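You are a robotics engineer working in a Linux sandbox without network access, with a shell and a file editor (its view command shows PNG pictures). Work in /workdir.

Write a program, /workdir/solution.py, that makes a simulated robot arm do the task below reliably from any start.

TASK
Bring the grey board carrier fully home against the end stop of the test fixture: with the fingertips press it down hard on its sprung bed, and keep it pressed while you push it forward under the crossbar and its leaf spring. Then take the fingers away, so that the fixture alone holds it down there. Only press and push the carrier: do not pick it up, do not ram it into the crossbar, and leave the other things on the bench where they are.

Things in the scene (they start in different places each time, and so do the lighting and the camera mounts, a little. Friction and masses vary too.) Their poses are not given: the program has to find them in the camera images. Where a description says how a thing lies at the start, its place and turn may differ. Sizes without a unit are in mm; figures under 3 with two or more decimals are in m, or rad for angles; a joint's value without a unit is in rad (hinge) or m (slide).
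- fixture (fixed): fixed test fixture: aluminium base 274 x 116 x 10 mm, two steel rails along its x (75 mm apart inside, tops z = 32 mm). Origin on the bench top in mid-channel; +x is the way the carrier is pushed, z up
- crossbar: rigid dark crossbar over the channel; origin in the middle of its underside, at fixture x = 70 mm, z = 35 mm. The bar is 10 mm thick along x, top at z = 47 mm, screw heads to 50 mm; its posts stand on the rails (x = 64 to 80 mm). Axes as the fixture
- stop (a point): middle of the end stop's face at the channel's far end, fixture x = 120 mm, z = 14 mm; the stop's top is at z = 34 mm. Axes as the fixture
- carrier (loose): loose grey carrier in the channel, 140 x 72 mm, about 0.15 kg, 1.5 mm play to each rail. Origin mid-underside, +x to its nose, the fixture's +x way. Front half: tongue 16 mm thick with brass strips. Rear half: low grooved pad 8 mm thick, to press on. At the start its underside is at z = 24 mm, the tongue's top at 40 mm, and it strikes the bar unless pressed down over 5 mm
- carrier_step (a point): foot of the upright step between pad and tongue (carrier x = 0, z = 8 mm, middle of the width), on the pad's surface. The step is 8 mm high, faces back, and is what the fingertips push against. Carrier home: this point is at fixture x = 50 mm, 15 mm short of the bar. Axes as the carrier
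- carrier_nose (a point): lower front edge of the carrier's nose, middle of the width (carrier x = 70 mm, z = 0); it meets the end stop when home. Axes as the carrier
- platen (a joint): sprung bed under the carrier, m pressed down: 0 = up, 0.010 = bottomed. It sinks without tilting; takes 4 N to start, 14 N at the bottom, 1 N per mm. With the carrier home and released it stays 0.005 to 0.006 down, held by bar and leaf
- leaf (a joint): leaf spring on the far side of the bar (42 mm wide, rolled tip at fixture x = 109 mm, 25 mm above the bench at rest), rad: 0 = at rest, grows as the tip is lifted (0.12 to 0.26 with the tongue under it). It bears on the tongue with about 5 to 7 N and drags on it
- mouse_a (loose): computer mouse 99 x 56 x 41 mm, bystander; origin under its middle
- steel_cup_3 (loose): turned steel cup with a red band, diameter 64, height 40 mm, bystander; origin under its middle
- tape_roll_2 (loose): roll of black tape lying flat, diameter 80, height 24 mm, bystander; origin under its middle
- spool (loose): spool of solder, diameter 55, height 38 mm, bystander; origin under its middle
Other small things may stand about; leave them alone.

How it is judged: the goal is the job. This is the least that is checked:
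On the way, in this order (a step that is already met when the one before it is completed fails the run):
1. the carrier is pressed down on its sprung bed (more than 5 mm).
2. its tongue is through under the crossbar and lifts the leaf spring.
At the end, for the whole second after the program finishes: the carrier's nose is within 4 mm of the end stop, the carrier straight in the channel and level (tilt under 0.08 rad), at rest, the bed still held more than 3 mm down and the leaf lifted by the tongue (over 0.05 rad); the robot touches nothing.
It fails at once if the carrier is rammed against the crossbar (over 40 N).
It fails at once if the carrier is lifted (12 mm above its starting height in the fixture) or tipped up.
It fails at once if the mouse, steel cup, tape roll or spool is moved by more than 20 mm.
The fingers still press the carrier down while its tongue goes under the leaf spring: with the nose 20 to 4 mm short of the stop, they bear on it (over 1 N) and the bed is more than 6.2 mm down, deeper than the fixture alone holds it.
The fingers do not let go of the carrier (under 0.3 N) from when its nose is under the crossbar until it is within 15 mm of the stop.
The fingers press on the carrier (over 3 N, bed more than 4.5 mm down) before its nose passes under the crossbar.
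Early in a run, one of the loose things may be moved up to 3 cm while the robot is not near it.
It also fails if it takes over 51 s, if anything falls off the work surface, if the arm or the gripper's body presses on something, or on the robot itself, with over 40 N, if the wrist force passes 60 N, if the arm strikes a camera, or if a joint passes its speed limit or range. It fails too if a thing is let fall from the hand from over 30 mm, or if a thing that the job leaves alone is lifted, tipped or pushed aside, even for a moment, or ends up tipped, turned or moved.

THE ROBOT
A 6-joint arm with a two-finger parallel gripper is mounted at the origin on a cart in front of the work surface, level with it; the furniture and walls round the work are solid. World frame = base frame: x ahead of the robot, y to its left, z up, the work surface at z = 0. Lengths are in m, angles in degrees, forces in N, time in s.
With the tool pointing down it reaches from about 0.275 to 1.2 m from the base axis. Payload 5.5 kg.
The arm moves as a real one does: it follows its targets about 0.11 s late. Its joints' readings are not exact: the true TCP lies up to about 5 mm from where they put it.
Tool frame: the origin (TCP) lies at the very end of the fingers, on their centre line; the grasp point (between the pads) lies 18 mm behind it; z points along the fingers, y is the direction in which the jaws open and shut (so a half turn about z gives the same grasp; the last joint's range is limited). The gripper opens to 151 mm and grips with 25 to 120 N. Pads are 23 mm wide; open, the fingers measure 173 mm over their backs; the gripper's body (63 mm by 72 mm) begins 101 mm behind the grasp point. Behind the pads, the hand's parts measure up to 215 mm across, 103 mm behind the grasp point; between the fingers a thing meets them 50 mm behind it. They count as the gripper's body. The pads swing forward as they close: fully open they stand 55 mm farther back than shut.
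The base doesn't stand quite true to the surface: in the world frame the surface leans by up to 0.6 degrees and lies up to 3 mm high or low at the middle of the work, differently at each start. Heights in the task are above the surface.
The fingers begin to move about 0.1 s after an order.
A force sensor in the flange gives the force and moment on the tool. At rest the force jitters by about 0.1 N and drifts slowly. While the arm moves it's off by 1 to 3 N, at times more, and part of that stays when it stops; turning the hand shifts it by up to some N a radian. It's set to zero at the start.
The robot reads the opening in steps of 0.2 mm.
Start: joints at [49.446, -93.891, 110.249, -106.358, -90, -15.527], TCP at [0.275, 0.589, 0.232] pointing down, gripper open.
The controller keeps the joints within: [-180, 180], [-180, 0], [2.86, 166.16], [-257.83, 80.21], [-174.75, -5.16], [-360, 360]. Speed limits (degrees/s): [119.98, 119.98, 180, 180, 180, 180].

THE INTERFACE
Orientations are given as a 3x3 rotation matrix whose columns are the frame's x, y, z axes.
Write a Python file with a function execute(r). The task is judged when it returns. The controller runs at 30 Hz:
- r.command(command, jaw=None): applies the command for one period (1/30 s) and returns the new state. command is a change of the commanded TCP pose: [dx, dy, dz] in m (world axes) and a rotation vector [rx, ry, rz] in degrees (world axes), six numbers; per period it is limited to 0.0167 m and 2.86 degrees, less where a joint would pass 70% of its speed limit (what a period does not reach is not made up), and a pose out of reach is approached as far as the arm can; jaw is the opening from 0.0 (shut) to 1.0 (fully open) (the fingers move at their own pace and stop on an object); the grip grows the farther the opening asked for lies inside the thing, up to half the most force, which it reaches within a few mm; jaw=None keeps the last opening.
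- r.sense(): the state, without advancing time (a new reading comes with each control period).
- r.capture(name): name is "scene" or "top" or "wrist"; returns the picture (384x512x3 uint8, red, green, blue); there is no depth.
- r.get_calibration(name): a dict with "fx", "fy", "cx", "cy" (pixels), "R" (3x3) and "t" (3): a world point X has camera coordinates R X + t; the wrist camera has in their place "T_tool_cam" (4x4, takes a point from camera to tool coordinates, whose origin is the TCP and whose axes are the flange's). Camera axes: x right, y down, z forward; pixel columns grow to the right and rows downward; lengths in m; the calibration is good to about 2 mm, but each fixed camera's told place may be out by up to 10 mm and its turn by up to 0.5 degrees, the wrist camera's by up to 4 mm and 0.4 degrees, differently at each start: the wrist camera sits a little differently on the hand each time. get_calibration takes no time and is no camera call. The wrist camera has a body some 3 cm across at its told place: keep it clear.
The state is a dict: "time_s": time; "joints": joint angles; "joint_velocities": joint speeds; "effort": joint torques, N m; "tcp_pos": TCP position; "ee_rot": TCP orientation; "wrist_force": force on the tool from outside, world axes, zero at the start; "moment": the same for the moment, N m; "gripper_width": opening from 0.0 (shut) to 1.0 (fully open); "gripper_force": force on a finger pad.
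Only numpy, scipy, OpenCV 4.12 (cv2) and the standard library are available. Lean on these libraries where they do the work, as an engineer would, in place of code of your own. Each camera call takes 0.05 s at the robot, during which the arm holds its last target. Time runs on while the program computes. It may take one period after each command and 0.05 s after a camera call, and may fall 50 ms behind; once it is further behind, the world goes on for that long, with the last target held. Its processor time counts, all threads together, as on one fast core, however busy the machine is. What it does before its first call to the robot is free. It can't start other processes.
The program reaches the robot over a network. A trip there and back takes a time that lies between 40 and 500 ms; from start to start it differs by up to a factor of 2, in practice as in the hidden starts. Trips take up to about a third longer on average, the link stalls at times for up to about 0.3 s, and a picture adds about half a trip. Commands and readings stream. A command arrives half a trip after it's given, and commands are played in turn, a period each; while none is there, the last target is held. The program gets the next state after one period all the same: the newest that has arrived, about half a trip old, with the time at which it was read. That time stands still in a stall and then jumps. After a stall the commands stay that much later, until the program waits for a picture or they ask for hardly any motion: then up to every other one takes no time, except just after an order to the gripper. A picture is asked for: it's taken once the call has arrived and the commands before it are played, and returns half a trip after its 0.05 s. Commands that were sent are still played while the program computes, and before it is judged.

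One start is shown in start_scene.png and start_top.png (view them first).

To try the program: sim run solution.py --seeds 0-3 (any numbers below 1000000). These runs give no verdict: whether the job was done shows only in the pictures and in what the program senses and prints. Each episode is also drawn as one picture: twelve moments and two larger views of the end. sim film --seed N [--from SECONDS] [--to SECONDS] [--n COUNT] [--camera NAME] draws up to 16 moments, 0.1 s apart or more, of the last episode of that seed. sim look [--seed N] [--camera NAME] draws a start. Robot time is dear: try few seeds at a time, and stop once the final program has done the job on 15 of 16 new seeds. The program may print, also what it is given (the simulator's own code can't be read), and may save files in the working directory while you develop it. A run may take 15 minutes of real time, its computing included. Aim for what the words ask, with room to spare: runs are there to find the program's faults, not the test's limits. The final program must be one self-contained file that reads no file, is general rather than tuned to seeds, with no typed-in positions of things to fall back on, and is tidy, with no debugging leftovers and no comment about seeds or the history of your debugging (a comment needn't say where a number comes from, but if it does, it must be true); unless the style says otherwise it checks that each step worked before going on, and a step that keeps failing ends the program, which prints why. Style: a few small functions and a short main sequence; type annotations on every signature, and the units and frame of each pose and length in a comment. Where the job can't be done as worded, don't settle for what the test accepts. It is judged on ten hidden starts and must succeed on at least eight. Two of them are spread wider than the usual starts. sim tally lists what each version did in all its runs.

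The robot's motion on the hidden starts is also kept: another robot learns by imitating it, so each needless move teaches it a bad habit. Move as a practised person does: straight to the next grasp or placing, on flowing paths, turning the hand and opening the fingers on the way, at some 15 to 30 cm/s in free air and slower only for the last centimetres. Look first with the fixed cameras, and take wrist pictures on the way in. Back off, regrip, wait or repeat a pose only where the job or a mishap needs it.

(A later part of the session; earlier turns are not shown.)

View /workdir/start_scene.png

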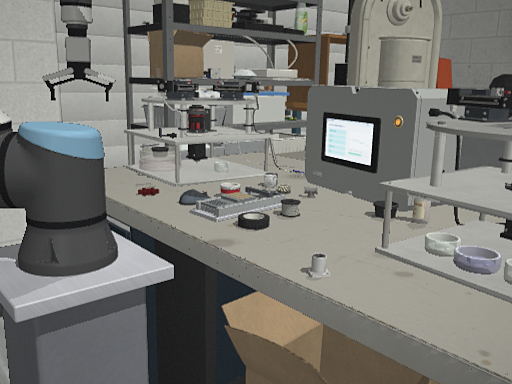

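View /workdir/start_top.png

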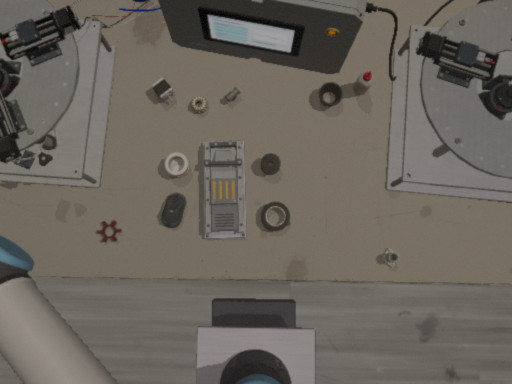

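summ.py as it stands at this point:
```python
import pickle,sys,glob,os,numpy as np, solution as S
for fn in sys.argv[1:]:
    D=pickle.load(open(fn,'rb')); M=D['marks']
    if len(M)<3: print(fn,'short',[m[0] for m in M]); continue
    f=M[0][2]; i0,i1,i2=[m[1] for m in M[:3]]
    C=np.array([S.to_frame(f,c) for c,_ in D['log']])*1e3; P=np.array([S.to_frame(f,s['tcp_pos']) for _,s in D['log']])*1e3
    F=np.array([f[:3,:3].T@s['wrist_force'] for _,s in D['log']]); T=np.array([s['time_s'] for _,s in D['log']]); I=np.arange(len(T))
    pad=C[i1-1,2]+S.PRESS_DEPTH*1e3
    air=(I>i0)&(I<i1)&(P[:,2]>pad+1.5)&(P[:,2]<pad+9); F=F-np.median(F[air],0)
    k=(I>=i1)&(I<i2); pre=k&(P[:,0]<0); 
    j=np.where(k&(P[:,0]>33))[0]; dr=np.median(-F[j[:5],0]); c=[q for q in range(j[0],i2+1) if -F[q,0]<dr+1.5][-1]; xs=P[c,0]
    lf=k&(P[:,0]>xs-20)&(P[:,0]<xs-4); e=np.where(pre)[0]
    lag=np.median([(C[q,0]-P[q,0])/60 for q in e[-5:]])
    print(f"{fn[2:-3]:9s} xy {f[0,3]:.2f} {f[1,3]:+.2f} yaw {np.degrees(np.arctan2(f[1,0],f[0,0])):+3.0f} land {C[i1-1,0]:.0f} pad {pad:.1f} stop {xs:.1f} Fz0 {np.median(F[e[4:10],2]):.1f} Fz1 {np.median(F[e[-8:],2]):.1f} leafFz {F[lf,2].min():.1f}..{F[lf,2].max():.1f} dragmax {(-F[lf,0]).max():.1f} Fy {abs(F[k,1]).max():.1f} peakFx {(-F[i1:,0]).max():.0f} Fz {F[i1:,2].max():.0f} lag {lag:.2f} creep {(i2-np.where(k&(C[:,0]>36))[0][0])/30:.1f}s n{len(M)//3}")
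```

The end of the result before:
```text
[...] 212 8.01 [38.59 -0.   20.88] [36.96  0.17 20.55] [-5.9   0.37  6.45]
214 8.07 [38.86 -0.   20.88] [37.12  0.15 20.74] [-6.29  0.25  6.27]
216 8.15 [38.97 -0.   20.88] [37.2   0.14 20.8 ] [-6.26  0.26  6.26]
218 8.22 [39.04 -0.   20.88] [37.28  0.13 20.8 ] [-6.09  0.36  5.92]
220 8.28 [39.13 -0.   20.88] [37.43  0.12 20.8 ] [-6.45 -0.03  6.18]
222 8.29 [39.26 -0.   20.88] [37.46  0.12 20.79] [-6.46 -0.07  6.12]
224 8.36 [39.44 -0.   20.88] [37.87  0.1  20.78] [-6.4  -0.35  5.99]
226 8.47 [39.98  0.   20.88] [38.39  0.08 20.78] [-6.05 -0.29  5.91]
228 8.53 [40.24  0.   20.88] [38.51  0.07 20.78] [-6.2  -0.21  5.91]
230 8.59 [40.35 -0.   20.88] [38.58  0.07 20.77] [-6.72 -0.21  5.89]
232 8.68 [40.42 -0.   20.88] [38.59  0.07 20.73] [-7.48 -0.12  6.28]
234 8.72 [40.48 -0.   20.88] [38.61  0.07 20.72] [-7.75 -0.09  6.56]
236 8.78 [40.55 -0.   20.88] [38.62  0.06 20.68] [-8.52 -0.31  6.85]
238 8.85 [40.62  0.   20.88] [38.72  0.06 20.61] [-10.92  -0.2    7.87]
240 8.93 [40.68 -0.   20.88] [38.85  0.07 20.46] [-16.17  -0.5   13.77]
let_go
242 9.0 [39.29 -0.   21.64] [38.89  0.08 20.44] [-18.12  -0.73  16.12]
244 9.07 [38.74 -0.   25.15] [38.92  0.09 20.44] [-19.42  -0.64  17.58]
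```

```bash
cd /workdir; cat > solution.py <<'E'
"""Press the board carrier down on its sprung bed and push it home under the crossbar.

Lengths are in m, forces in N, times in s and angles in rad unless a name says degrees.
A pose is a 4x4 matrix that takes points from its own frame to the world (robot base) frame.
The fixture frame has its origin on the bench in mid-channel, +x the way of the push, z up.
"""
from typing import Any, Callable, NamedTuple

import cv2
import numpy as np
from numpy.typing import ArrayLike
from scipy.optimize import least_squares
from scipy.spatial.transform import Rotation
from scipy.special import expit

cv2.setNumThreads(1)
Array = np.ndarray
PERIOD = 1 / 30  # s

# Fixture frame, m.
BAR_X, BAR_Z = 0.070, 0.050  # midway between the tops of the crossbar's two screw heads
SCREW_Y, SCREW_RADIUS = 0.044, 0.004
PAD_Z, TONGUE_Z = 0.032, 0.040  # the carrier's two top faces with the bed up
STEP_HOME_X = 0.050  # the carrier's step with the nose against the end stop
LOOK_FROM = (-0.042, 0.0, 0.130)  # TCP place from which the wrist camera sees strips and bar
CLEAR_Z = 0.100  # TCP height after letting go

# The four brass strips on the tongue, m; STRIP_X is from the step to their centre.
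STRIP_X, STRIP_LENGTH, STRIP_WIDTH, STRIP_PITCH = 0.0385, 0.0505, 0.0065, 0.0173

# Shut fingertips in the tool frame, m.
TIP_FRONT = 0.0115  # x of the face that pushes the step
TIP_OUTLINE = 0.0106  # x of their front outline, as the wrist camera sees it in the plane z = 0
TIP_HALF_WIDTH = 0.0105

STEP_GAP = 0.004  # m between fingertips and step on landing
HEIGHT_ERROR = 0.005  # m by which the wrist camera may misjudge a height
BED_RATE, BED_TRAVEL = 1000.0, 0.010  # N/m, m
BED_PRELOAD = 1.6  # N on the fingertips as the loaded bed starts to sink
PRESS_DEPTH = 0.0088  # m; just short of bottoming, where the stiff arm would wedge the carrier
STOP_FORCE = 7.0  # N on top of the drag of bed and leaf that tells of the end stop
JAM_FORCE = 25.0  # N along the channel, well above that drag
HOME_TOLERANCE = 0.0025  # m
ATTEMPTS = 3


class StepFailed(Exception):
    """A step of the job did not have the expected result."""


class View(NamedTuple):
    """One picture and the camera that took it."""
    brass: Array  # per pixel: how yellow it is, whether lit or shaded
    shade: Array  # per pixel: log brightness
    lens: Array  # 3x3 camera matrix, pixels
    pose: Array  # camera pose in the world


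class Pattern(NamedTuple):
    """A flat mark in the xy plane of its own frame."""
    name: str
    channel: str  # the field of View in which it shows
    half_size: tuple[float, float]  # m along x and y
    draw: Callable[[Array, Array], Array]  # its value at x, y (m)


# ---------------------------------------------------------------- geometry

def pose_of(rotation: Array, place: ArrayLike) -> Array:
    """Pose from a rotation matrix and a place (m)."""
    return np.vstack([np.c_[rotation, place], [0.0, 0.0, 0.0, 1.0]])


def pose_at(x: float, y: float, z: float, yaw: float = 0.0) -> Array:
    """Pose shifted by x, y, z (m) and turned by yaw (rad) about z."""
    return pose_of(Rotation.from_euler("z", yaw).as_matrix(), [x, y, z])


def to_world(frame: Array, point: ArrayLike) -> Array:
    """World coordinates (m) of a point given in a frame (m)."""
    return frame[:3, :3] @ point + frame[:3, 3]


def to_frame(frame: Array, point: Array) -> Array:
    """Coordinates in a frame (m) of a world point (m)."""
    return frame[:3, :3].T @ (point - frame[:3, 3])


# ---------------------------------------------------------------- the arm

class Arm:
    """Streams commands and keeps track of the commanded TCP place (world frame, m)."""

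    def __init__(self, r: Any) -> None:
        self.r = r
        self.state = r.sense()
        self.target = np.array(self.state["tcp_pos"])
        self.speed = 0.0  # m/s, of the last command

    def step(self, target: Array, turn_deg: ArrayLike = (0.0, 0.0, 0.0)) -> None:
        """Command a world place (m) and a turn (world rotation vector) with the fingers shut."""
        self.state = self.r.command(np.r_[target - self.target, turn_deg], 0.0)
        self.speed = float(np.linalg.norm(target - self.target)) / PERIOD
        self.target = target

    def step_towards(self, goal: Array, top_speed: float, end_speed: float = 0.0) -> None:
        """One period straight towards a world goal (m), changing speed (m/s) evenly."""
        acceleration = 0.5  # m/s^2
        gain = acceleration * PERIOD  # m/s
        distance = float(np.linalg.norm(goal - self.target))
        braking = np.sqrt(end_speed ** 2 + 2 * acceleration * distance + gain ** 2) - gain
        stride = PERIOD * min(top_speed, self.speed + gain, max(braking, end_speed, gain / 2))
        self.step(self.target + (goal - self.target) * stride / max(distance, stride))

    def move(self, goal: Array, top_speed: float, end_speed: float = 0.0) -> None:
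        """Go straight to a world goal (m), or flow through it at end_speed; speeds in m/s."""
        while np.linalg.norm(goal - self.target) > end_speed * PERIOD + 1e-6:
            self.step_towards(goal, top_speed, end_speed)

    def fly(self, goal: Array, orientation: Array) -> None:
        """Go to a world goal (m) through free air, turning to a world orientation on the way."""
        speed, turn_speed_deg = 0.27, 60.0  # m/s, degrees/s
        shift = goal - self.target
        turn = Rotation.from_matrix(orientation @ self.state["ee_rot"].T).as_rotvec(degrees=True)
        duration = max(np.linalg.norm(shift) / speed, np.linalg.norm(turn) / turn_speed_deg)
        shares = np.convolve(np.ones(int(duration / PERIOD) + 1), np.hanning(20)[1:-1])
        for share in shares / shares.sum():
            self.step(self.target + shift * share, turn * share)

    def photograph(self) -> tuple[Array, Array]:
        """A wrist picture taken at rest on the target, and the TCP's world pose for it."""
        for _ in range(4):  # the arm follows its targets about this many periods late
            self.step(self.target)
        rgb = self.r.capture("wrist")
        self.state = self.r.sense()
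        for _ in range(30):  # a stalled link may still show the arm on its way
            if np.linalg.norm(self.state["tcp_pos"] - self.target) < 0.0005:
                return rgb, pose_of(self.state["ee_rot"], self.state["tcp_pos"])
            self.step(self.target)
        raise StepFailed("the arm did not reach its target")

    def read(self, frame: Array) -> tuple[Array, Array]:
        """The TCP place (m) and the untared wrist force (N) last read, in a frame."""
        return to_frame(frame, self.state["tcp_pos"]), frame[:3, :3].T @ self.state["wrist_force"]


# ---------------------------------------------------------------- pattern matching

def inside(distance: Array, half_width: float) -> Array:
    """1 within half_width (m) of zero and 0 beyond, with an edge as soft as a picture's."""
    return expit((half_width - np.abs(distance)) / 0.0005)


def draw_strips(x: Array, y: Array) -> Array:
    """The four brass strips; x, y (m) from their common centre."""
    from_strip = np.abs(np.abs(y) - STRIP_PITCH) - STRIP_PITCH / 2
    return inside(x, STRIP_LENGTH / 2) * inside(from_strip, STRIP_WIDTH / 2)


def draw_bar(x: Array, y: Array) -> Array:
    """The dark crossbar with its posts and bright screw heads; x, y (m) from its middle."""
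    from_screw = np.abs(y) - SCREW_Y
    bar = inside(x, 0.005) * inside(y, SCREW_Y)
    posts = inside(x - 0.002, 0.008) * inside(from_screw, 0.0065)
    return inside(np.hypot(x, from_screw), SCREW_RADIUS) - np.maximum(bar, posts)


def draw_tips(x: Array, y: Array) -> Array:
    """The black fingertips; x, y (m) from the middle of their front outline."""
    return -inside(x + 0.010, 0.010) * inside(y, TIP_HALF_WIDTH)


STRIPS = Pattern("brass strips", "brass", (0.032, 0.035), draw_strips)
BAR = Pattern("crossbar", "shade", (0.009, 0.050), draw_bar)
TIPS = Pattern("fingertips", "shade", (0.004, 0.015), draw_tips)


def grid(half_size: ArrayLike, cell: float) -> tuple[Array, ...]:
    """x and y (m) of a centred grid with the given cell (m); x runs along the rows."""
    nx, ny = np.round(np.divide(half_size, cell))
    return np.meshgrid(np.arange(-nx, nx + 1) * cell, np.arange(-ny, ny + 1) * cell)


def rectify(view: View, channel: str, plane: Array, half_size: ArrayLike, cell: float) -> Array:
    """A channel of the picture resampled on grid(half_size, cell) in the xy plane of a pose."""
    x, y = grid(half_size, cell)
    to_pixel = view.lens @ (np.linalg.inv(view.pose) @ plane)[:3, [0, 1, 3]]
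    u, v, w = (row[0] * x + row[1] * y + row[2] for row in to_pixel)
    return cv2.remap(getattr(view, channel), np.float32(u / w), np.float32(v / w),
                     cv2.INTER_LINEAR, borderMode=cv2.BORDER_REPLICATE)


def search(view: View, pattern: Pattern, guesses: list[Array], reach: tuple[float, float],
           turns_deg: ArrayLike = (0,), cell: float = 0.001) -> Array:
    """World pose of a pattern's best match within reach (m, along x and y) of guessed poses."""
    x, y = grid(pattern.half_size, cell)
    matches = []
    for guess in guesses:
        scene = rectify(view, pattern.channel, guess, np.add(pattern.half_size, reach), cell)
        for yaw in np.radians(turns_deg):
            c, s = np.cos(yaw), np.sin(yaw)
            template = np.float32(pattern.draw(c * x + s * y, c * y - s * x))
            scores = cv2.matchTemplate(scene, template, cv2.TM_CCOEFF_NORMED)
            _, score, _, peak = cv2.minMaxLoc(scores)
            dx, dy = (peak - (np.array(scores.shape[::-1]) - 1) / 2) * cell
            matches.append((score, guess @ pose_at(dx, dy, 0.0, yaw)))
    score, pose = max(matches, key=lambda match: match[0])
    if score < 0.4:
        raise StepFailed(f"cannot see the {pattern.name} (correlation {score:.2f})")
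    return pose


def refine(view: View, pattern: Pattern, guess: Array, free: tuple[str, ...]) -> Array:
    """Sub-pixel world pose of a pattern; free names the unknowns among x, y, z and yaw."""
    cell = 0.001  # m
    units = {"x": 0.001, "y": 0.001, "z": 0.008, "yaw": 0.03}  # m or rad: about a pixel each
    template = pattern.draw(*grid(pattern.half_size, cell)).ravel()
    template = (template - template.mean()) / template.std()

    def pose(unknowns: Array) -> Array:
        change = dict(zip(free, unknowns))
        return guess @ pose_at(*(change.get(name, 0.0) * unit for name, unit in units.items()))

    def mismatch(unknowns: Array) -> Array:
        seen = rectify(view, pattern.channel, pose(unknowns), pattern.half_size, cell).ravel()
        return (seen - seen.mean()) / (seen.std() + 1e-6) - template

    def slopes(unknowns: Array) -> Array:
        steps = 0.25 * np.eye(len(free))  # wide, as remap rounds to 1/32 pixel
        return np.transpose([mismatch(unknowns + d) - mismatch(unknowns - d) for d in steps]) / 0.5

    return pose(least_squares(mismatch, np.zeros(len(free)), slopes, method="lm", max_nfev=12).x)


# ---------------------------------------------------------------- looking

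def make_view(rgb: Array, calibration: dict, pose: Array) -> View:
    """Prepare a picture from a camera at a world pose for matching."""
    lens = np.array([[calibration["fx"], 0.0, calibration["cx"]],
                     [0.0, calibration["fy"], calibration["cy"]], [0.0, 0.0, 1.0]])
    red, green, blue = cv2.split(np.float32(rgb))
    grey = (red + green + blue) / 3 + 10  # raised, to tame the noise in the blacks
    return View((np.minimum(red, green) - blue) / grey, np.log(grey), lens, pose)


def look_from_wrist(arm: Arm) -> View:
    """A wrist view, its camera pose corrected so that the fingertips are seen where they are."""
    rgb, tool = arm.photograph()
    calibration = arm.r.get_calibration("wrist")
    view = make_view(rgb, calibration, tool @ calibration["T_tool_cam"])
    tips = tool @ pose_at(TIP_OUTLINE, 0.0, 0.0)
    seen = refine(view, TIPS, search(view, TIPS, [tips], (0.009, 0.009)), ("x", "y"))
    return view._replace(pose=pose_at(*(tips - seen)[:3, 3]) @ view.pose)


def fixture_from_bar(view: View, strips: Array) -> Array:
    """The fixture's world pose, from the crossbar found at either end of the strips' pose."""
    ahead, reach = pose_at(0.068, 0.0, BAR_Z - TONGUE_Z), (0.036, 0.004)  # m, from the strips
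    guesses = [strips @ pose_at(0.0, 0.0, 0.0, yaw) @ ahead for yaw in (0.0, np.pi)]
    bar = refine(view, BAR, search(view, BAR, guesses, reach), ("x", "y", "yaw"))
    return bar @ pose_at(-BAR_X, 0.0, -BAR_Z)


def find_fixture_roughly(r: Any) -> Array:
    """The fixture's world pose from the top camera, good to about 2 cm."""
    calibration = r.get_calibration("top")
    camera = np.linalg.inv(pose_of(calibration["R"], calibration["t"]))
    top = make_view(r.capture("top"), calibration, camera)
    bench, reach = pose_at(0.58, 0.0, TONGUE_Z), (0.28, 0.38)  # world area searched, m
    strips = search(top, STRIPS, [bench], reach, np.arange(-90, 90, 6), cell=0.003)
    return fixture_from_bar(top, refine(top, STRIPS, strips, ("x", "y", "yaw")))


def find_fixture(wrist: View, rough: Array) -> Array:
    """The fixture's world pose from close by; the strips' apparent size gives its height."""
    strips = search(wrist, STRIPS, [rough @ pose_at(0.0, 0.0, TONGUE_Z)], (0.06, 0.03), (-4, 0, 4))
    return fixture_from_bar(wrist, refine(wrist, STRIPS, strips, ("x", "y", "z", "yaw")))


def find_step(wrist: View, fixture: Array) -> float:
    """Fixture x (m) of the carrier's step, from the front ends of the two outer strips.

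    Those ends stay in sight beside the leaf spring when the carrier is home.
    """
    middle, half_size, cell = 0.050, (0.075, 0.030), 0.00025  # the channel, fixture frame, m
    x, y = grid(half_size, cell)
    brass = rectify(wrist, "brass", fixture @ pose_at(middle, 0.0, TONGUE_Z), half_size, cell)
    profile = brass[np.abs(np.abs(y[:, 0]) - 1.5 * STRIP_PITCH) < STRIP_WIDTH / 4].mean(axis=0)
    low, high = np.percentile(profile, [20, 90])
    if high - low < 0.2:
        raise StepFailed("cannot see the carrier in the channel")
    front = middle + x[0, profile > (low + high) / 2].max()
    return float(front - STRIP_LENGTH / 2 - STRIP_X)


# ---------------------------------------------------------------- the job

def press(arm: Arm, fixture: Array, step_x: float) -> Array:
    """Land on the pad just behind the step (fixture x, m) and press the bed down.

    Readings come late, so the target never leads them by more than the bed can give.
    Returns the force sensor's offset (fixture axes, N).
    """
    speed = 0.022  # m/s
    x = step_x - STEP_GAP - TIP_FRONT  # fixture x of the TCP, m
    above = TONGUE_Z + HEIGHT_ERROR  # fixture z above which nothing can be touched, m
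    arm.move(to_world(fixture, (x, 0.0, above)), 0.18, speed)
    in_air, pad_heights = [arm.read(fixture)[1]], []  # forces (N); fixture z of the free pad (m)
    for _ in range(round(5.0 / PERIOD)):
        place, force = arm.read(fixture)
        offset = np.median(in_air[-9:], axis=0)
        load = (force - offset)[2]
        if place[2] > above or load < 0.75 * BED_PRELOAD:
            in_air.append(force)
            load, pad_heights = 0.0, []
        depth = np.clip((load - BED_PRELOAD) / BED_RATE, 0.0, BED_TRAVEL)
        if depth > 0.001:
            pad_heights.append(place[2] + depth)
        pad_z = np.median(pad_heights[-9:]) if pad_heights else min(place[2], above)
        if depth > 0.004 and pad_z > TONGUE_Z - 0.001:
            raise StepFailed("the fingertips met something above the carrier's pad")
        if pad_z < PAD_Z - 2 * HEIGHT_ERROR:
            break
        goal = to_world(fixture, (x, 0.0, pad_z - PRESS_DEPTH))
        if depth > PRESS_DEPTH - 0.002:
            arm.move(goal, speed)
            return offset
        arm.step_towards(goal, speed)
    raise StepFailed("the sprung bed was not felt under the fingertips")


def push(arm: Arm, fixture: Array, offset: Array) -> None:
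    """Slide the pressed carrier along the channel until the end stop is felt.

    offset is the force sensor's (fixture axes, N). Beyond the expected end the target leads
    the readings only a little, which bounds the force on the stop however late they come.
    """
    home = STEP_HOME_X - TIP_FRONT  # fixture x of the TCP, m
    lead, least_speed = 0.0017, 0.001  # m, m/s
    z = to_frame(fixture, arm.target)[2]
    drag = 0.0  # N
    while (x := to_frame(fixture, arm.target)[0]) < home + 0.010:
        place, force = arm.read(fixture)
        resistance = (offset - force)[0]
        if place[0] < home - 0.005:
            if resistance > JAM_FORCE:
                raise StepFailed(f"the carrier jammed {1000 * (home - place[0]):.0f} mm short")
            drag = resistance
        elif resistance > drag + STOP_FORCE:
            return
        goal = max(home - 0.001, place[0] + lead, x + least_speed * PERIOD)
        ease = 0.001 if x > home - 0.0012 else 0.0  # m up: the stop's push-back bends the arm down
        speed = np.interp(home - x, [0.002, 0.020], [0.015, 0.06])  # m/s
        arm.step_towards(to_world(fixture, (goal, 0.0, z + ease)), speed)
    raise StepFailed("the end stop was not felt")


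def let_go(arm: Arm, fixture: Array) -> None:
    """Ease the push off and lift the fingers clear, without dragging the carrier back."""
    x, y, z = to_frame(fixture, arm.target)  # m
    x = min(x, arm.read(fixture)[0][0])
    arm.move(to_world(fixture, (x, y, z + 0.001)), 0.03, 0.03)
    arm.move(to_world(fixture, (x - 0.001, y, z + 0.010)), 0.06, 0.06)
    arm.move(to_world(fixture, (x - 0.005, y, CLEAR_Z)), 0.20)


def seat_carrier(r: Any) -> None:
    """Look, press, push and let go; repeat only if the carrier is then not seen to be home."""
    rough = find_fixture_roughly(r)
    arm = Arm(r)
    pointing_down = rough[:3, :3] @ np.diag([1.0, -1.0, -1.0])  # wrist camera on the bar's side
    arm.fly(to_world(rough, LOOK_FROM), pointing_down)
    wrist = look_from_wrist(arm)
    fixture = find_fixture(wrist, rough)
    step_x = find_step(wrist, fixture)
    for _ in range(ATTEMPTS):
        try:
            offset = press(arm, fixture, step_x)
            push(arm, fixture, offset)
        except StepFailed as mishap:
            print(f"Backing off: {mishap}")
        let_go(arm, fixture)
        step_x = find_step(look_from_wrist(arm), fixture)
        if step_x > STEP_HOME_X - HOME_TOLERANCE:
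            print(f"Carrier home: its step is seen at fixture x = {1000 * step_x:.1f} mm")
            return
    raise StepFailed(f"the carrier is not home after {ATTEMPTS} attempts")


def execute(r: Any) -> None:
    """Do the job, or print why it could not be done."""
    try:
        seat_carrier(r)
    except StepFailed as failure:
        print(f"Giving up: {failure}")
E
cat > off.py <<'E'
import pickle,sys,numpy as np,time,cv2, solution as S
np.set_printoptions(precision=1,suppress=True,linewidth=220)
class R:
    def capture(s,n): return D['pics'][s.i][1]
    def get_calibration(s,n): return D['cal'][n]
    def photograph(s): st=D['pics'][s.i][2]; return D['pics'][s.i][1],S.pose_of(st['ee_rot'],st['tcp_pos'])
r=R(); r.r=r
sc=[]; mm=cv2.minMaxLoc
def m(a): o=mm(a); sc.append(o[1]); return o
cv2.minMaxLoc=m
def corr(w): t=r.photograph()[1]; return (t[:3,:3].T@(w.pose-t@D['cal']['wrist']['T_tool_cam'])[:3,3]*1e3)[:2]
for fn in sys.argv[1:]:
    D=pickle.load(open(fn,'rb')); r.i=0; sc.clear(); t=time.time()
    ro=S.find_fixture_roughly(r); r.i=1
    w=S.look_from_wrist(r); f=S.find_fixture(w,ro); sx=S.find_step(w,f); t=time.time()-t; c1=corr(w)
    scs=np.array([max(sc[:30]),*sc[30:33],max(sc[33:36]),*sc[36:38]])*100
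    P=np.array([S.to_frame(f,s['tcp_pos']) for _,s in D['log']])*1e3; F=np.array([f[:3,:3].T@s['wrist_force'] for _,s in D['log']]); I=np.arange(len(P)); i0,i1=D['marks'][0][1],D['marks'][1][1]
    k=(I>i0)&(I<=i1); F=F-np.median(F[k&(P[:,2]>42)&(P[:,2]<70)],0); c=k&(F[:,2]>3)&(P[:,2]<42); pad=np.median(P[c,2]+F[c,2]-1.6); xs=np.nan
    if D['marks'][1][0]=='push':
        i2=D['marks'][2][1]; j=np.where((I>i1)&(I<i2)&(P[:,0]>33))[0]; dr=np.median(-F[j[:5],0]); xs=P[[q for q in range(j[0],i2+1) if -F[q,0]<dr+1.5][-1],0]
    bz=S.to_frame(f,S.refine(w,S.BAR,f@S.pose_at(.07,0,.05),('x','y','z','yaw'))[:3,3])[2]*1e3
    r.i=len(D['pics'])-1; w=S.look_from_wrist(r); fin=S.find_step(w,f)*1e3
    print(fn[-8:-3],scs.round().astype(int),'rough',S.to_frame(f,ro[:3,3])[:2]*1e3,'corr',c1,corr(w),'barz %.1f step %.1f PAD %.1f STOP %.1f final %.1f t %.2f'%(bz,sx*1e3,pad-32,xs,fin,t))
E
python off.py old/r_* d/r_*
```

```text
17709 [97 67 37 95 98 77 21] rough [-4.5  0.8] corr [ 0.3 -2.7] [ 1.  -2.8] barz 49.9 step -14.0 PAD -1.1 STOP 37.6 final 51.0 t 0.08
24556 [92 75 29 92 99 76 14] rough [-1.  5.] corr [-0.1 -0.3] [ 0.2 -0.1] barz 50.0 step -35.5 PAD 0.1 STOP 38.3 final 50.5 t 0.07
43768 [92 84 43 93 99 82 23] rough [-3.4  2.2] corr [ 0.8 -0.3] [ 0.9 -0.7] barz 48.8 step -18.3 PAD 1.0 STOP 38.2 final 50.2 t 0.07
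44631 [95 83 41 92 98 81 10] rough [-3.6 -4.2] corr [-0.5 -1.3] [ 0.1 -1.6] barz 51.3 step -42.5 PAD -1.2 STOP 37.9 final 50.5 t 0.08
49938 [90 85 31 94 99 79 15] rough [-4.7  1.9] corr [-3.9 -2.4] [-4.1 -2.5] barz 49.9 step -43.2 PAD 3.0 STOP nan final -44.5 t 0.07
52122 [94 80 41 88 97 77 19] rough [-11.9   1.4] corr [-2.3 -2. ] [-2.3 -2. ] barz 50.5 step -25.5 PAD 3.5 STOP nan final -25.5 t 0.08
27115 [95 82 30 92 99 81 12] rough [-6.4  7.8] corr [-1.1 -0.7] [-1.3 -0.7] barz 50.7 step -34.0 PAD -2.4 STOP 37.7 final 50.0 t 0.07
37847 [96 79 43 96 99 80 21] rough [-6.7  8. ] corr [1.1 1.5] [1.4 1.4] barz 50.1 step -29.0 PAD 2.9 STOP 38.6 final 50.0 t 0.07
38323 [97 69 27 96 98 75 15] rough [-15.8  -3. ] corr [ 2.1 -3.1] [ 2.4 -3.3] barz 50.4 step -40.0 PAD 1.9 STOP 39.4 final 50.8 t 0.07
44631 [95 83 41 92 98 81 10] rough [-3.6 -4.4] corr [-0.5 -1.2] [-0.2 -1.8] barz 49.8 step -42.2 PAD -1.5 STOP 38.4 final 50.2 t 0.08
49938 [90 85 31 94 99 79 15] rough [-4.9  2.2] corr [-3.9 -2.4] [-3.6 -2.5] barz 50.0 step -43.5 PAD 3.0 STOP 38.4 final 50.0 t 0.08
52122 [94 80 41 89 98 76 19] rough [-11.8   1.6] corr [-2.3 -1.9] [-2.2 -2. ] barz 50.0 step -25.5 PAD 3.9 STOP 40.3 final 50.8 t 0.07
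55069 [95 64 61 83 97 70 26] rough [8.  8.5] corr [-0.9 -3.1] [-0.9 -3.1] barz 50.0 step -22.5 PAD 0.1 STOP 38.2 final 50.5 t 0.08
```

```bash
cd /workdir; cat > tv.py <<'E'
import pickle,sys,numpy as np,cv2,solution as S
o=[]
for fn in sys.argv[1:]:
    D=pickle.load(open(fn,'rb'))
    class R:
        def capture(s,n): return D['pics'][0][1]
        def get_calibration(s,n): return D['cal'][n]
    f=S.find_fixture_roughly(R()); c=D['cal']['top']; v=S.make_view(D['pics'][0][1],c,np.linalg.inv(S.pose_of(c['R'],c['t'])))
    a=np.exp(S.rectify(v,'shade',f@S.pose_at(0,0,.04),(.16,.07),.0005)); o.append(np.rot90(np.clip(a*1.4,0,255).astype('uint8')))
cv2.imwrite('m.png',np.hstack(o))
E
python tv.py d/r_55069.pk old/r_17709.pk d/r_38323.pk old/r_24556.pk d/r_44631.pk
```

View /workdir/m.png

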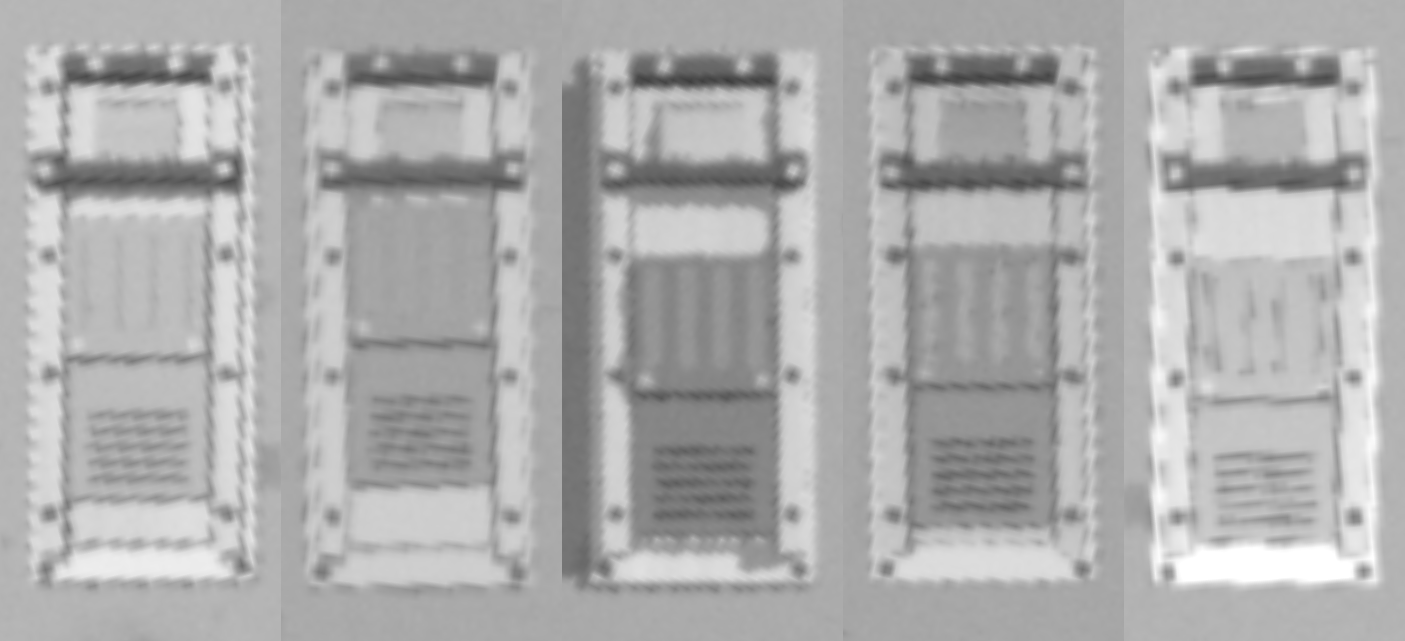

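```bash
cd /workdir; python - <<'E'
s=open('solution.py').read()
s=s.replace('''SCREW_Y, SCREW''','''STOP_X = 0.127  # middle of the end stop's dark block
FAR_END_X = (BAR_X + STOP_X) / 2
SCREW_Y, SCREW''',1)
s=s.replace('''def draw_tips(''','''def draw_far_end(x: Array, y: Array) -> Array:
    """The crossbar and the dark end stop together; x, y (m) from midway between them."""
    stop = inside(x + FAR_END_X - STOP_X, 0.007) * inside(y, 0.037)
    return draw_bar(x + FAR_END_X - BAR_X, y) - stop


def draw_tips(''')
s=s.replace('''TIPS = Pattern''','''FAR_END = Pattern("crossbar and end stop", "shade", (0.040, 0.050), draw_far_end)
TIPS = Pattern''')
a=s.index("def fixture_from_bar"); b=s.index("def find_fixture_roughly")
s=s[:a]+'''def fixture_from(view: View, strips: Array, mark: Pattern, mark_x: float) -> Array:
    """The fixture's world pose, from its mark at fixture x = mark_x (m).

    The mark is sought off both ends of the strips (a world pose), which look alike either way.
    """
    ahead, reach = pose_at(mark_x, 0.0, BAR_Z - TONGUE_Z), (0.036, 0.004)  # m, from the strips
    guesses = [strips @ pose_at(0.0, 0.0, 0.0, yaw) @ ahead for yaw in (0.0, np.pi)]
    found = refine(view, mark, search(view, mark, guesses, reach), ("x", "y", "yaw"))
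    return found @ pose_at(-mark_x, 0.0, -BAR_Z)


'''+s[b:]
s=s.replace('''    return fixture_from_bar(top, refine(top, STRIPS, strips, ("x", "y", "yaw")))''','''    return fixture_from(top, refine(top, STRIPS, strips, ("x", "y", "yaw")), FAR_END, FAR_END_X)''')
s=s.replace('''    return fixture_from_bar(wrist, refine(wrist, STRIPS, strips, ("x", "y", "z", "yaw")))''','''    return fixture_from(wrist, refine(wrist, STRIPS, strips, ("x", "y", "z", "yaw")), BAR, BAR_X)''')
open('solution.py','w').write(s)
E
python off.py old/r_* d/r_*
```

```text
17709 [97 73 36 95 98 77 21] rough [-7.7  2.5] corr [ 0.3 -2.7] [ 1.  -2.8] barz 50.0 step -14.0 PAD -1.1 STOP 37.6 final 51.0 t 0.08
24556 [92 73 40 92 97 75 14] rough [-3.6  5.4] corr [-0.1 -0.3] [ 0.2 -0.1] barz 50.0 step -35.5 PAD 0.1 STOP 38.3 final 50.5 t 0.08
43768 [92 72 41 93 98 82 23] rough [-5.9  2.4] corr [ 0.8 -0.3] [ 0.9 -0.7] barz 48.8 step -18.3 PAD 1.0 STOP 38.2 final 50.2 t 0.08
44631 [95 71 37 92 97 81 10] rough [-6.1 -4.6] corr [-0.5 -1.3] [ 0.1 -1.6] barz 51.4 step -42.5 PAD -1.2 STOP 37.9 final 50.5 t 0.08
49938 [90 67 36 94 99 79 15] rough [-7.5  0.6] corr [-3.9 -2.4] [-4.1 -2.5] barz 50.0 step -43.2 PAD 3.0 STOP nan final -44.5 t 0.08
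52122 [94 70 41 88 97 77 19] rough [-15.    0.2] corr [-2.3 -2. ] [-2.3 -2. ] barz 50.5 step -25.5 PAD 3.4 STOP nan final -25.5 t 0.08
27115 [95 73 42 92 98 81 12] rough [-8.6  6.3] corr [-1.1 -0.7] [-1.3 -0.7] barz 50.6 step -33.8 PAD -2.5 STOP 37.7 final 50.0 t 0.08
37847 [96 69 45 96 98 80 20] rough [-9.9  8.8] corr [1.1 1.5] [1.4 1.4] barz 50.1 step -29.0 PAD 2.8 STOP 38.6 final 50.0 t 0.08
38323 [97 68 27 96 99 75 15] rough [-20.4  -3.2] corr [ 2.1 -3.1] [ 2.4 -3.3] barz 50.4 step -40.0 PAD 1.9 STOP 39.4 final 50.8 t 0.08
44631 [95 71 37 92 96 81 10] rough [-6.1 -4.8] corr [-0.5 -1.2] [-0.2 -1.8] barz 49.8 step -42.2 PAD -1.5 STOP 38.4 final 50.2 t 0.08
49938 [90 67 36 94 99 79 15] rough [-7.6  0.9] corr [-3.9 -2.4] [-3.6 -2.5] barz 50.0 step -43.5 PAD 3.0 STOP 38.4 final 50.0 t 0.07
52122 [94 70 41 89 98 76 19] rough [-14.9   0.5] corr [-2.3 -1.9] [-2.2 -2. ] barz 50.1 step -25.5 PAD 3.9 STOP 40.3 final 50.8 t 0.07
55069 [95 75 39 83 97 70 26] rough [5.2 8.4] corr [-0.9 -3.1] [-0.9 -3.1] barz 50.0 step -22.5 PAD 0.1 STOP 38.2 final 50.5 t 0.07
```

```bash
cd /workdir; python - <<'E'
s=open('solution.py').read()
s=s.replace("STOP_X = 0.127  # middle of the end stop's dark block","STOP_X = 0.123  # middle of the end stop's dark block, as the top camera sees it")
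s=s.replace('''def press(arm: Arm, fixture: Array, step_x: float) -> Array:
    """Land on the pad just behind the step (fixture x, m) and press the bed down.

    Readings come late, so the target never leads them by more than the bed can give.
    Returns the force sensor's offset (fixture axes, N).
    """
    speed = 0.022  # m/s
    x = step_x - STEP_GAP - TIP_FRONT  # fixture x of the TCP, m
    above = TONGUE_Z + HEIGHT_ERROR  # fixture z above which nothing can be touched, m
    arm.move(to_world(fixture, (x, 0.0, above)), 0.18, speed)
''','''def press(arm: Arm, fixture: Array, x: float) -> tuple[float, Array]:
    """Feel for the pad straight below, at fixture x (m), and press the bed down.

    Readings come late, so the target never leads them by more than the bed can give.
    Returns the pressed TCP's fixture z (m) and the force sensor's offset (fixture axes, N).
    """
''')
s=s.replace("place[2] > above or","place[2] > ABOVE_Z or").replace("min(place[2], above)","min(place[2], ABOVE_Z)")
s=s.replace('''            arm.move(goal, speed)
            return offset
        arm.step_towards(goal, speed)''','''            arm.move(goal, PRESS_SPEED)
            return pad_z - PRESS_DEPTH, offset
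        arm.step_towards(goal, PRESS_SPEED)''')
s=s.replace("HEIGHT_ERROR = 0.005  # m by which the wrist camera may misjudge a height\n","PRESS_SPEED = 0.022  # m/s\n")
s=s.replace("PAD_Z - 2 * HEIGHT_ERROR","PAD_Z - 0.010")
s=s.replace("CLEAR_Z = ","ABOVE_Z = 0.045  # TCP height that clears the tongue, though the camera misjudge its height\nCLEAR_Z = ")
s=s.replace('''    for _ in range(ATTEMPTS):
        try:
            offset = press(arm, fixture, step_x)
''','''    pressed_z = None  # fixture z of the TCP with the bed down, m
    for _ in range(ATTEMPTS):
        x = step_x - STEP_GAP - TIP_FRONT  # fixture x of the TCP on landing, m
        arm.move(to_world(fixture, (x, 0.0, ABOVE_Z)), 0.18, PRESS_SPEED)
        try:
            if pressed_z is None:
                pressed_z, offset = press(arm, fixture, x)
            else:  # the bar may now be holding the bed down, which would mislead press()
                arm.move(to_world(fixture, (x, 0.0, pressed_z)), PRESS_SPEED)
''')
open('solution.py','w').write(s)
E
python off.py d/r_* | cut -c1-70; mv d/r_* old
cat solution.py wrap.txt > dev.py
cat solution.py > t.py; cat >> t.py <<'E'
_push=push; _n=[0]
def push(arm,fixture,offset):
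    _n[0]+=1
    if _n[0]>1: return _push(arm,fixture,offset)
    arm.move(to_world(fixture,(0.030,0,to_frame(fixture,arm.target)[2])),0.06)
    for _ in range(20): arm.step(arm.target)
E
sim run t.py --seeds 13
```

```text
27115 [95 86 40 92 98 81 12] rough [-6.7  7. ] corr [-1.1 -0.7] [-1.3 
37847 [96 85 44 96 97 80 20] rough [-7.6  7.8] corr [1.1 1.5] [1.4 1.4
38323 [97 80 27 96 98 75 15] rough [-17.   -2.8] corr [ 2.1 -3.1] [ 2.
44631 [95 86 36 92 98 81 10] rough [-4.2 -4.5] corr [-0.5 -1.2] [-0.2 
49938 [90 84 33 94 97 79 15] rough [-5.6  1.5] corr [-3.9 -2.4] [-3.6 
52122 [94 86 38 89 99 76 19] rough [-12.7   1.2] corr [-2.3 -1.9] [-2.
55069 [95 81 41 83 99 70 26] rough [8.  8.1] corr [-0.9 -3.1] [-0.9 -3
seed 13: ran (14.92 s)
  peaks (forces smoothed over 0.04 s; joint_speed as a share of its limit): {'wrist_N': 16.24, 'joint_speed': 0.28}
  printed:
    Carrier home: its step is seen at fixture x = 49.7 mm
seed 13 drawn, picture: /workdir/pics/film_20_13.png
1 run
```

```bash
cd /workdir; sim run dev.py --seeds 100-107 | grep -v -e drawn -e printed: | paste - - - - | sed 's/peaks (.*limit)//' ; python summ.py $(ls -tr d/r_*); python off.py $(ls -tr d/r_*)
```

```text
seed 100: ran (12.12 s, 0.1 s of it while the program computed)	  : {'wrist_N': 16.17, 'joint_speed': 0.26}	    Carrier home: its step is seen at fixture x = 51.2 mm	    d/r_2466.pk
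seed 101: ran (11.28 s, 0.05 s of it while the program computed)	  : {'wrist_N': 18.01, 'joint_speed': 0.27}	    Carrier home: its step is seen at fixture x = 49.7 mm	    d/r_17550.pk
seed 102: ran (11.62 s, 0.06 s of it while the program computed)	  : {'wrist_N': 16.28, 'joint_speed': 0.31}	    Carrier home: its step is seen at fixture x = 50.8 mm	    d/r_78578.pk
seed 103: ran (12.73 s, 0.05 s of it while the program computed)	  : {'wrist_N': 19.7, 'joint_speed': 0.31}	    Carrier home: its step is seen at fixture x = 53.0 mm	    d/r_43093.pk
seed 104: ran (12.85 s)	  : {'wrist_N': 15.92, 'joint_speed': 0.28}	    Carrier home: its step is seen at fixture x = 53.0 mm	    d/r_57495.pk
seed 105: ran (11.58 s)	  : {'wrist_N': 17.2, 'joint_speed': 0.26}	    Carrier home: its step is seen at fixture x = 50.5 mm	    d/r_86296.pk
seed 106: ran (12.36 s, 0.06 s of it while the program computed)	  : {'wrist_N': 18.32, 'joint_speed': 0.32}	    Carrier home: its step is seen at fixture x = 50.8 mm	    d/r_4616.pk
seed 107: ran (12.37 s, 0.05 s of it while the program computed)	  : {'wrist_N': 16.55, 'joint_speed': 0.29}	    Carrier home: its step is seen at fixture x = 51.5 mm	    d/r_48812.pk
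8 run			
r_17550   xy 0.54 +0.07 yaw  +5 land -52 pad 30.4 stop 37.7 Fz0 10.4 Fz1 10.3 leafFz 5.8..6.9 dragmax 7.5 Fy 1.3 peakFx 16 Fz 11 lag 0.30 creep 0.9s n1
r_78578   xy 0.43 +0.09 yaw -11 land -39 pad 36.4 stop 40.1 Fz0 9.9 Fz1 9.3 leafFz 4.5..5.8 dragmax 8.6 Fy 0.8 peakFx 15 Fz 10 lag 0.35 creep 2.0s n1
r_43093   xy 0.52 -0.11 yaw +18 land -34 pad 32.3 stop 41.6 Fz0 10.0 Fz1 9.7 leafFz 3.9..6.0 dragmax 7.9 Fy 2.4 peakFx 18 Fz 10 lag 0.34 creep 1.9s n1
r_2466    xy 0.55 +0.13 yaw -24 land -29 pad 31.4 stop 39.1 Fz0 10.1 Fz1 9.7 leafFz 4.7..5.6 dragmax 7.0 Fy 1.1 peakFx 15 Fz 10 lag 0.49 creep 1.8s n1
r_86296   xy 0.55 +0.09 yaw  +0 land -48 pad 31.9 stop 38.5 Fz0 9.8 Fz1 9.8 leafFz 4.9..5.9 dragmax 7.8 Fy 0.8 peakFx 15 Fz 10 lag 0.41 creep 1.5s n1
r_57495   xy 0.48 +0.17 yaw -20 land -47 pad 31.4 stop 41.0 Fz0 10.1 Fz1 9.2 leafFz 3.3..5.1 dragmax 7.8 Fy 1.4 peakFx 15 Fz 10 lag 0.43 creep 2.6s n1
r_4616    xy 0.51 -0.11 yaw  -2 land -30 pad 31.0 stop 38.8 Fz0 10.1 Fz1 9.9 leafFz 5.4..6.3 dragmax 7.0 Fy 2.1 peakFx 16 Fz 10 lag 0.36 creep 1.3s n1
r_48812   xy 0.51 +0.06 yaw +12 land -45 pad 33.7 stop 40.5 Fz0 10.0 Fz1 9.5 leafFz 4.8..5.7 dragmax 7.3 Fy 1.2 peakFx 15 Fz 10 lag 0.39 creep 2.0s n1
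17550 [96 85 40 94 99 82 12] rough [-4.9  2.4] corr [ 1.6 -1.9] [ 1.6 -1.9] barz 51.6 step -36.2 PAD -1.1 STOP 37.7 final 49.7 t 0.08
78578 [88 79 37 87 98 67 20] rough [6.  9.8] corr [-2.9 -1.7] [-2.9 -1.5] barz 50.6 step -23.0 PAD 4.2 STOP 40.1 final 50.8 t 0.08
43093 [94 85 34 79 99 86 15] rough [ 7.5 22. ] corr [-1.2 -5.7] [ 1.2 -4. ] barz 50.1 step -18.7 PAD 0.6 STOP 41.6 final 53.0 t 0.07
_2466 [95 80 29 91 98 67 19] rough [ -4.1 -14.3] corr [ 1.2 -2. ] [ 1.9 -1.7] barz 54.9 step -14.0 PAD 0.2 STOP 39.1 final 51.2 t 0.08
86296 [88 80 37 85 97 70 18] rough [ 4.  16.3] corr [-1.6 -5.3] [-1.3 -5.6] barz 50.0 step -32.5 PAD 0.4 STOP 38.5 final 50.5 t 0.08
57495 [94 84 38 82 98 70 31] rough [-14.8  -0.8] corr [-0.5  0.4] [0.9 0.3] barz 50.0 step -31.8 PAD -0.2 STOP 41.0 final 53.0 t 0.07
_4616 [95 81 24 91 99 80 16] rough [-5.8 -0.2] corr [-1.3 -1.7] [-0.7 -1.8] barz 51.7 step -15.0 PAD -0.2 STOP 38.8 final 50.8 t 0.07
48812 [92 82 35 97 98 79 20] rough [-4.9 -4.8] corr [-3.1 -1.9] [-1.9 -2.1] barz 51.1 step -29.8 PAD 2.1 STOP 40.5 final 51.5 t 0.07
```

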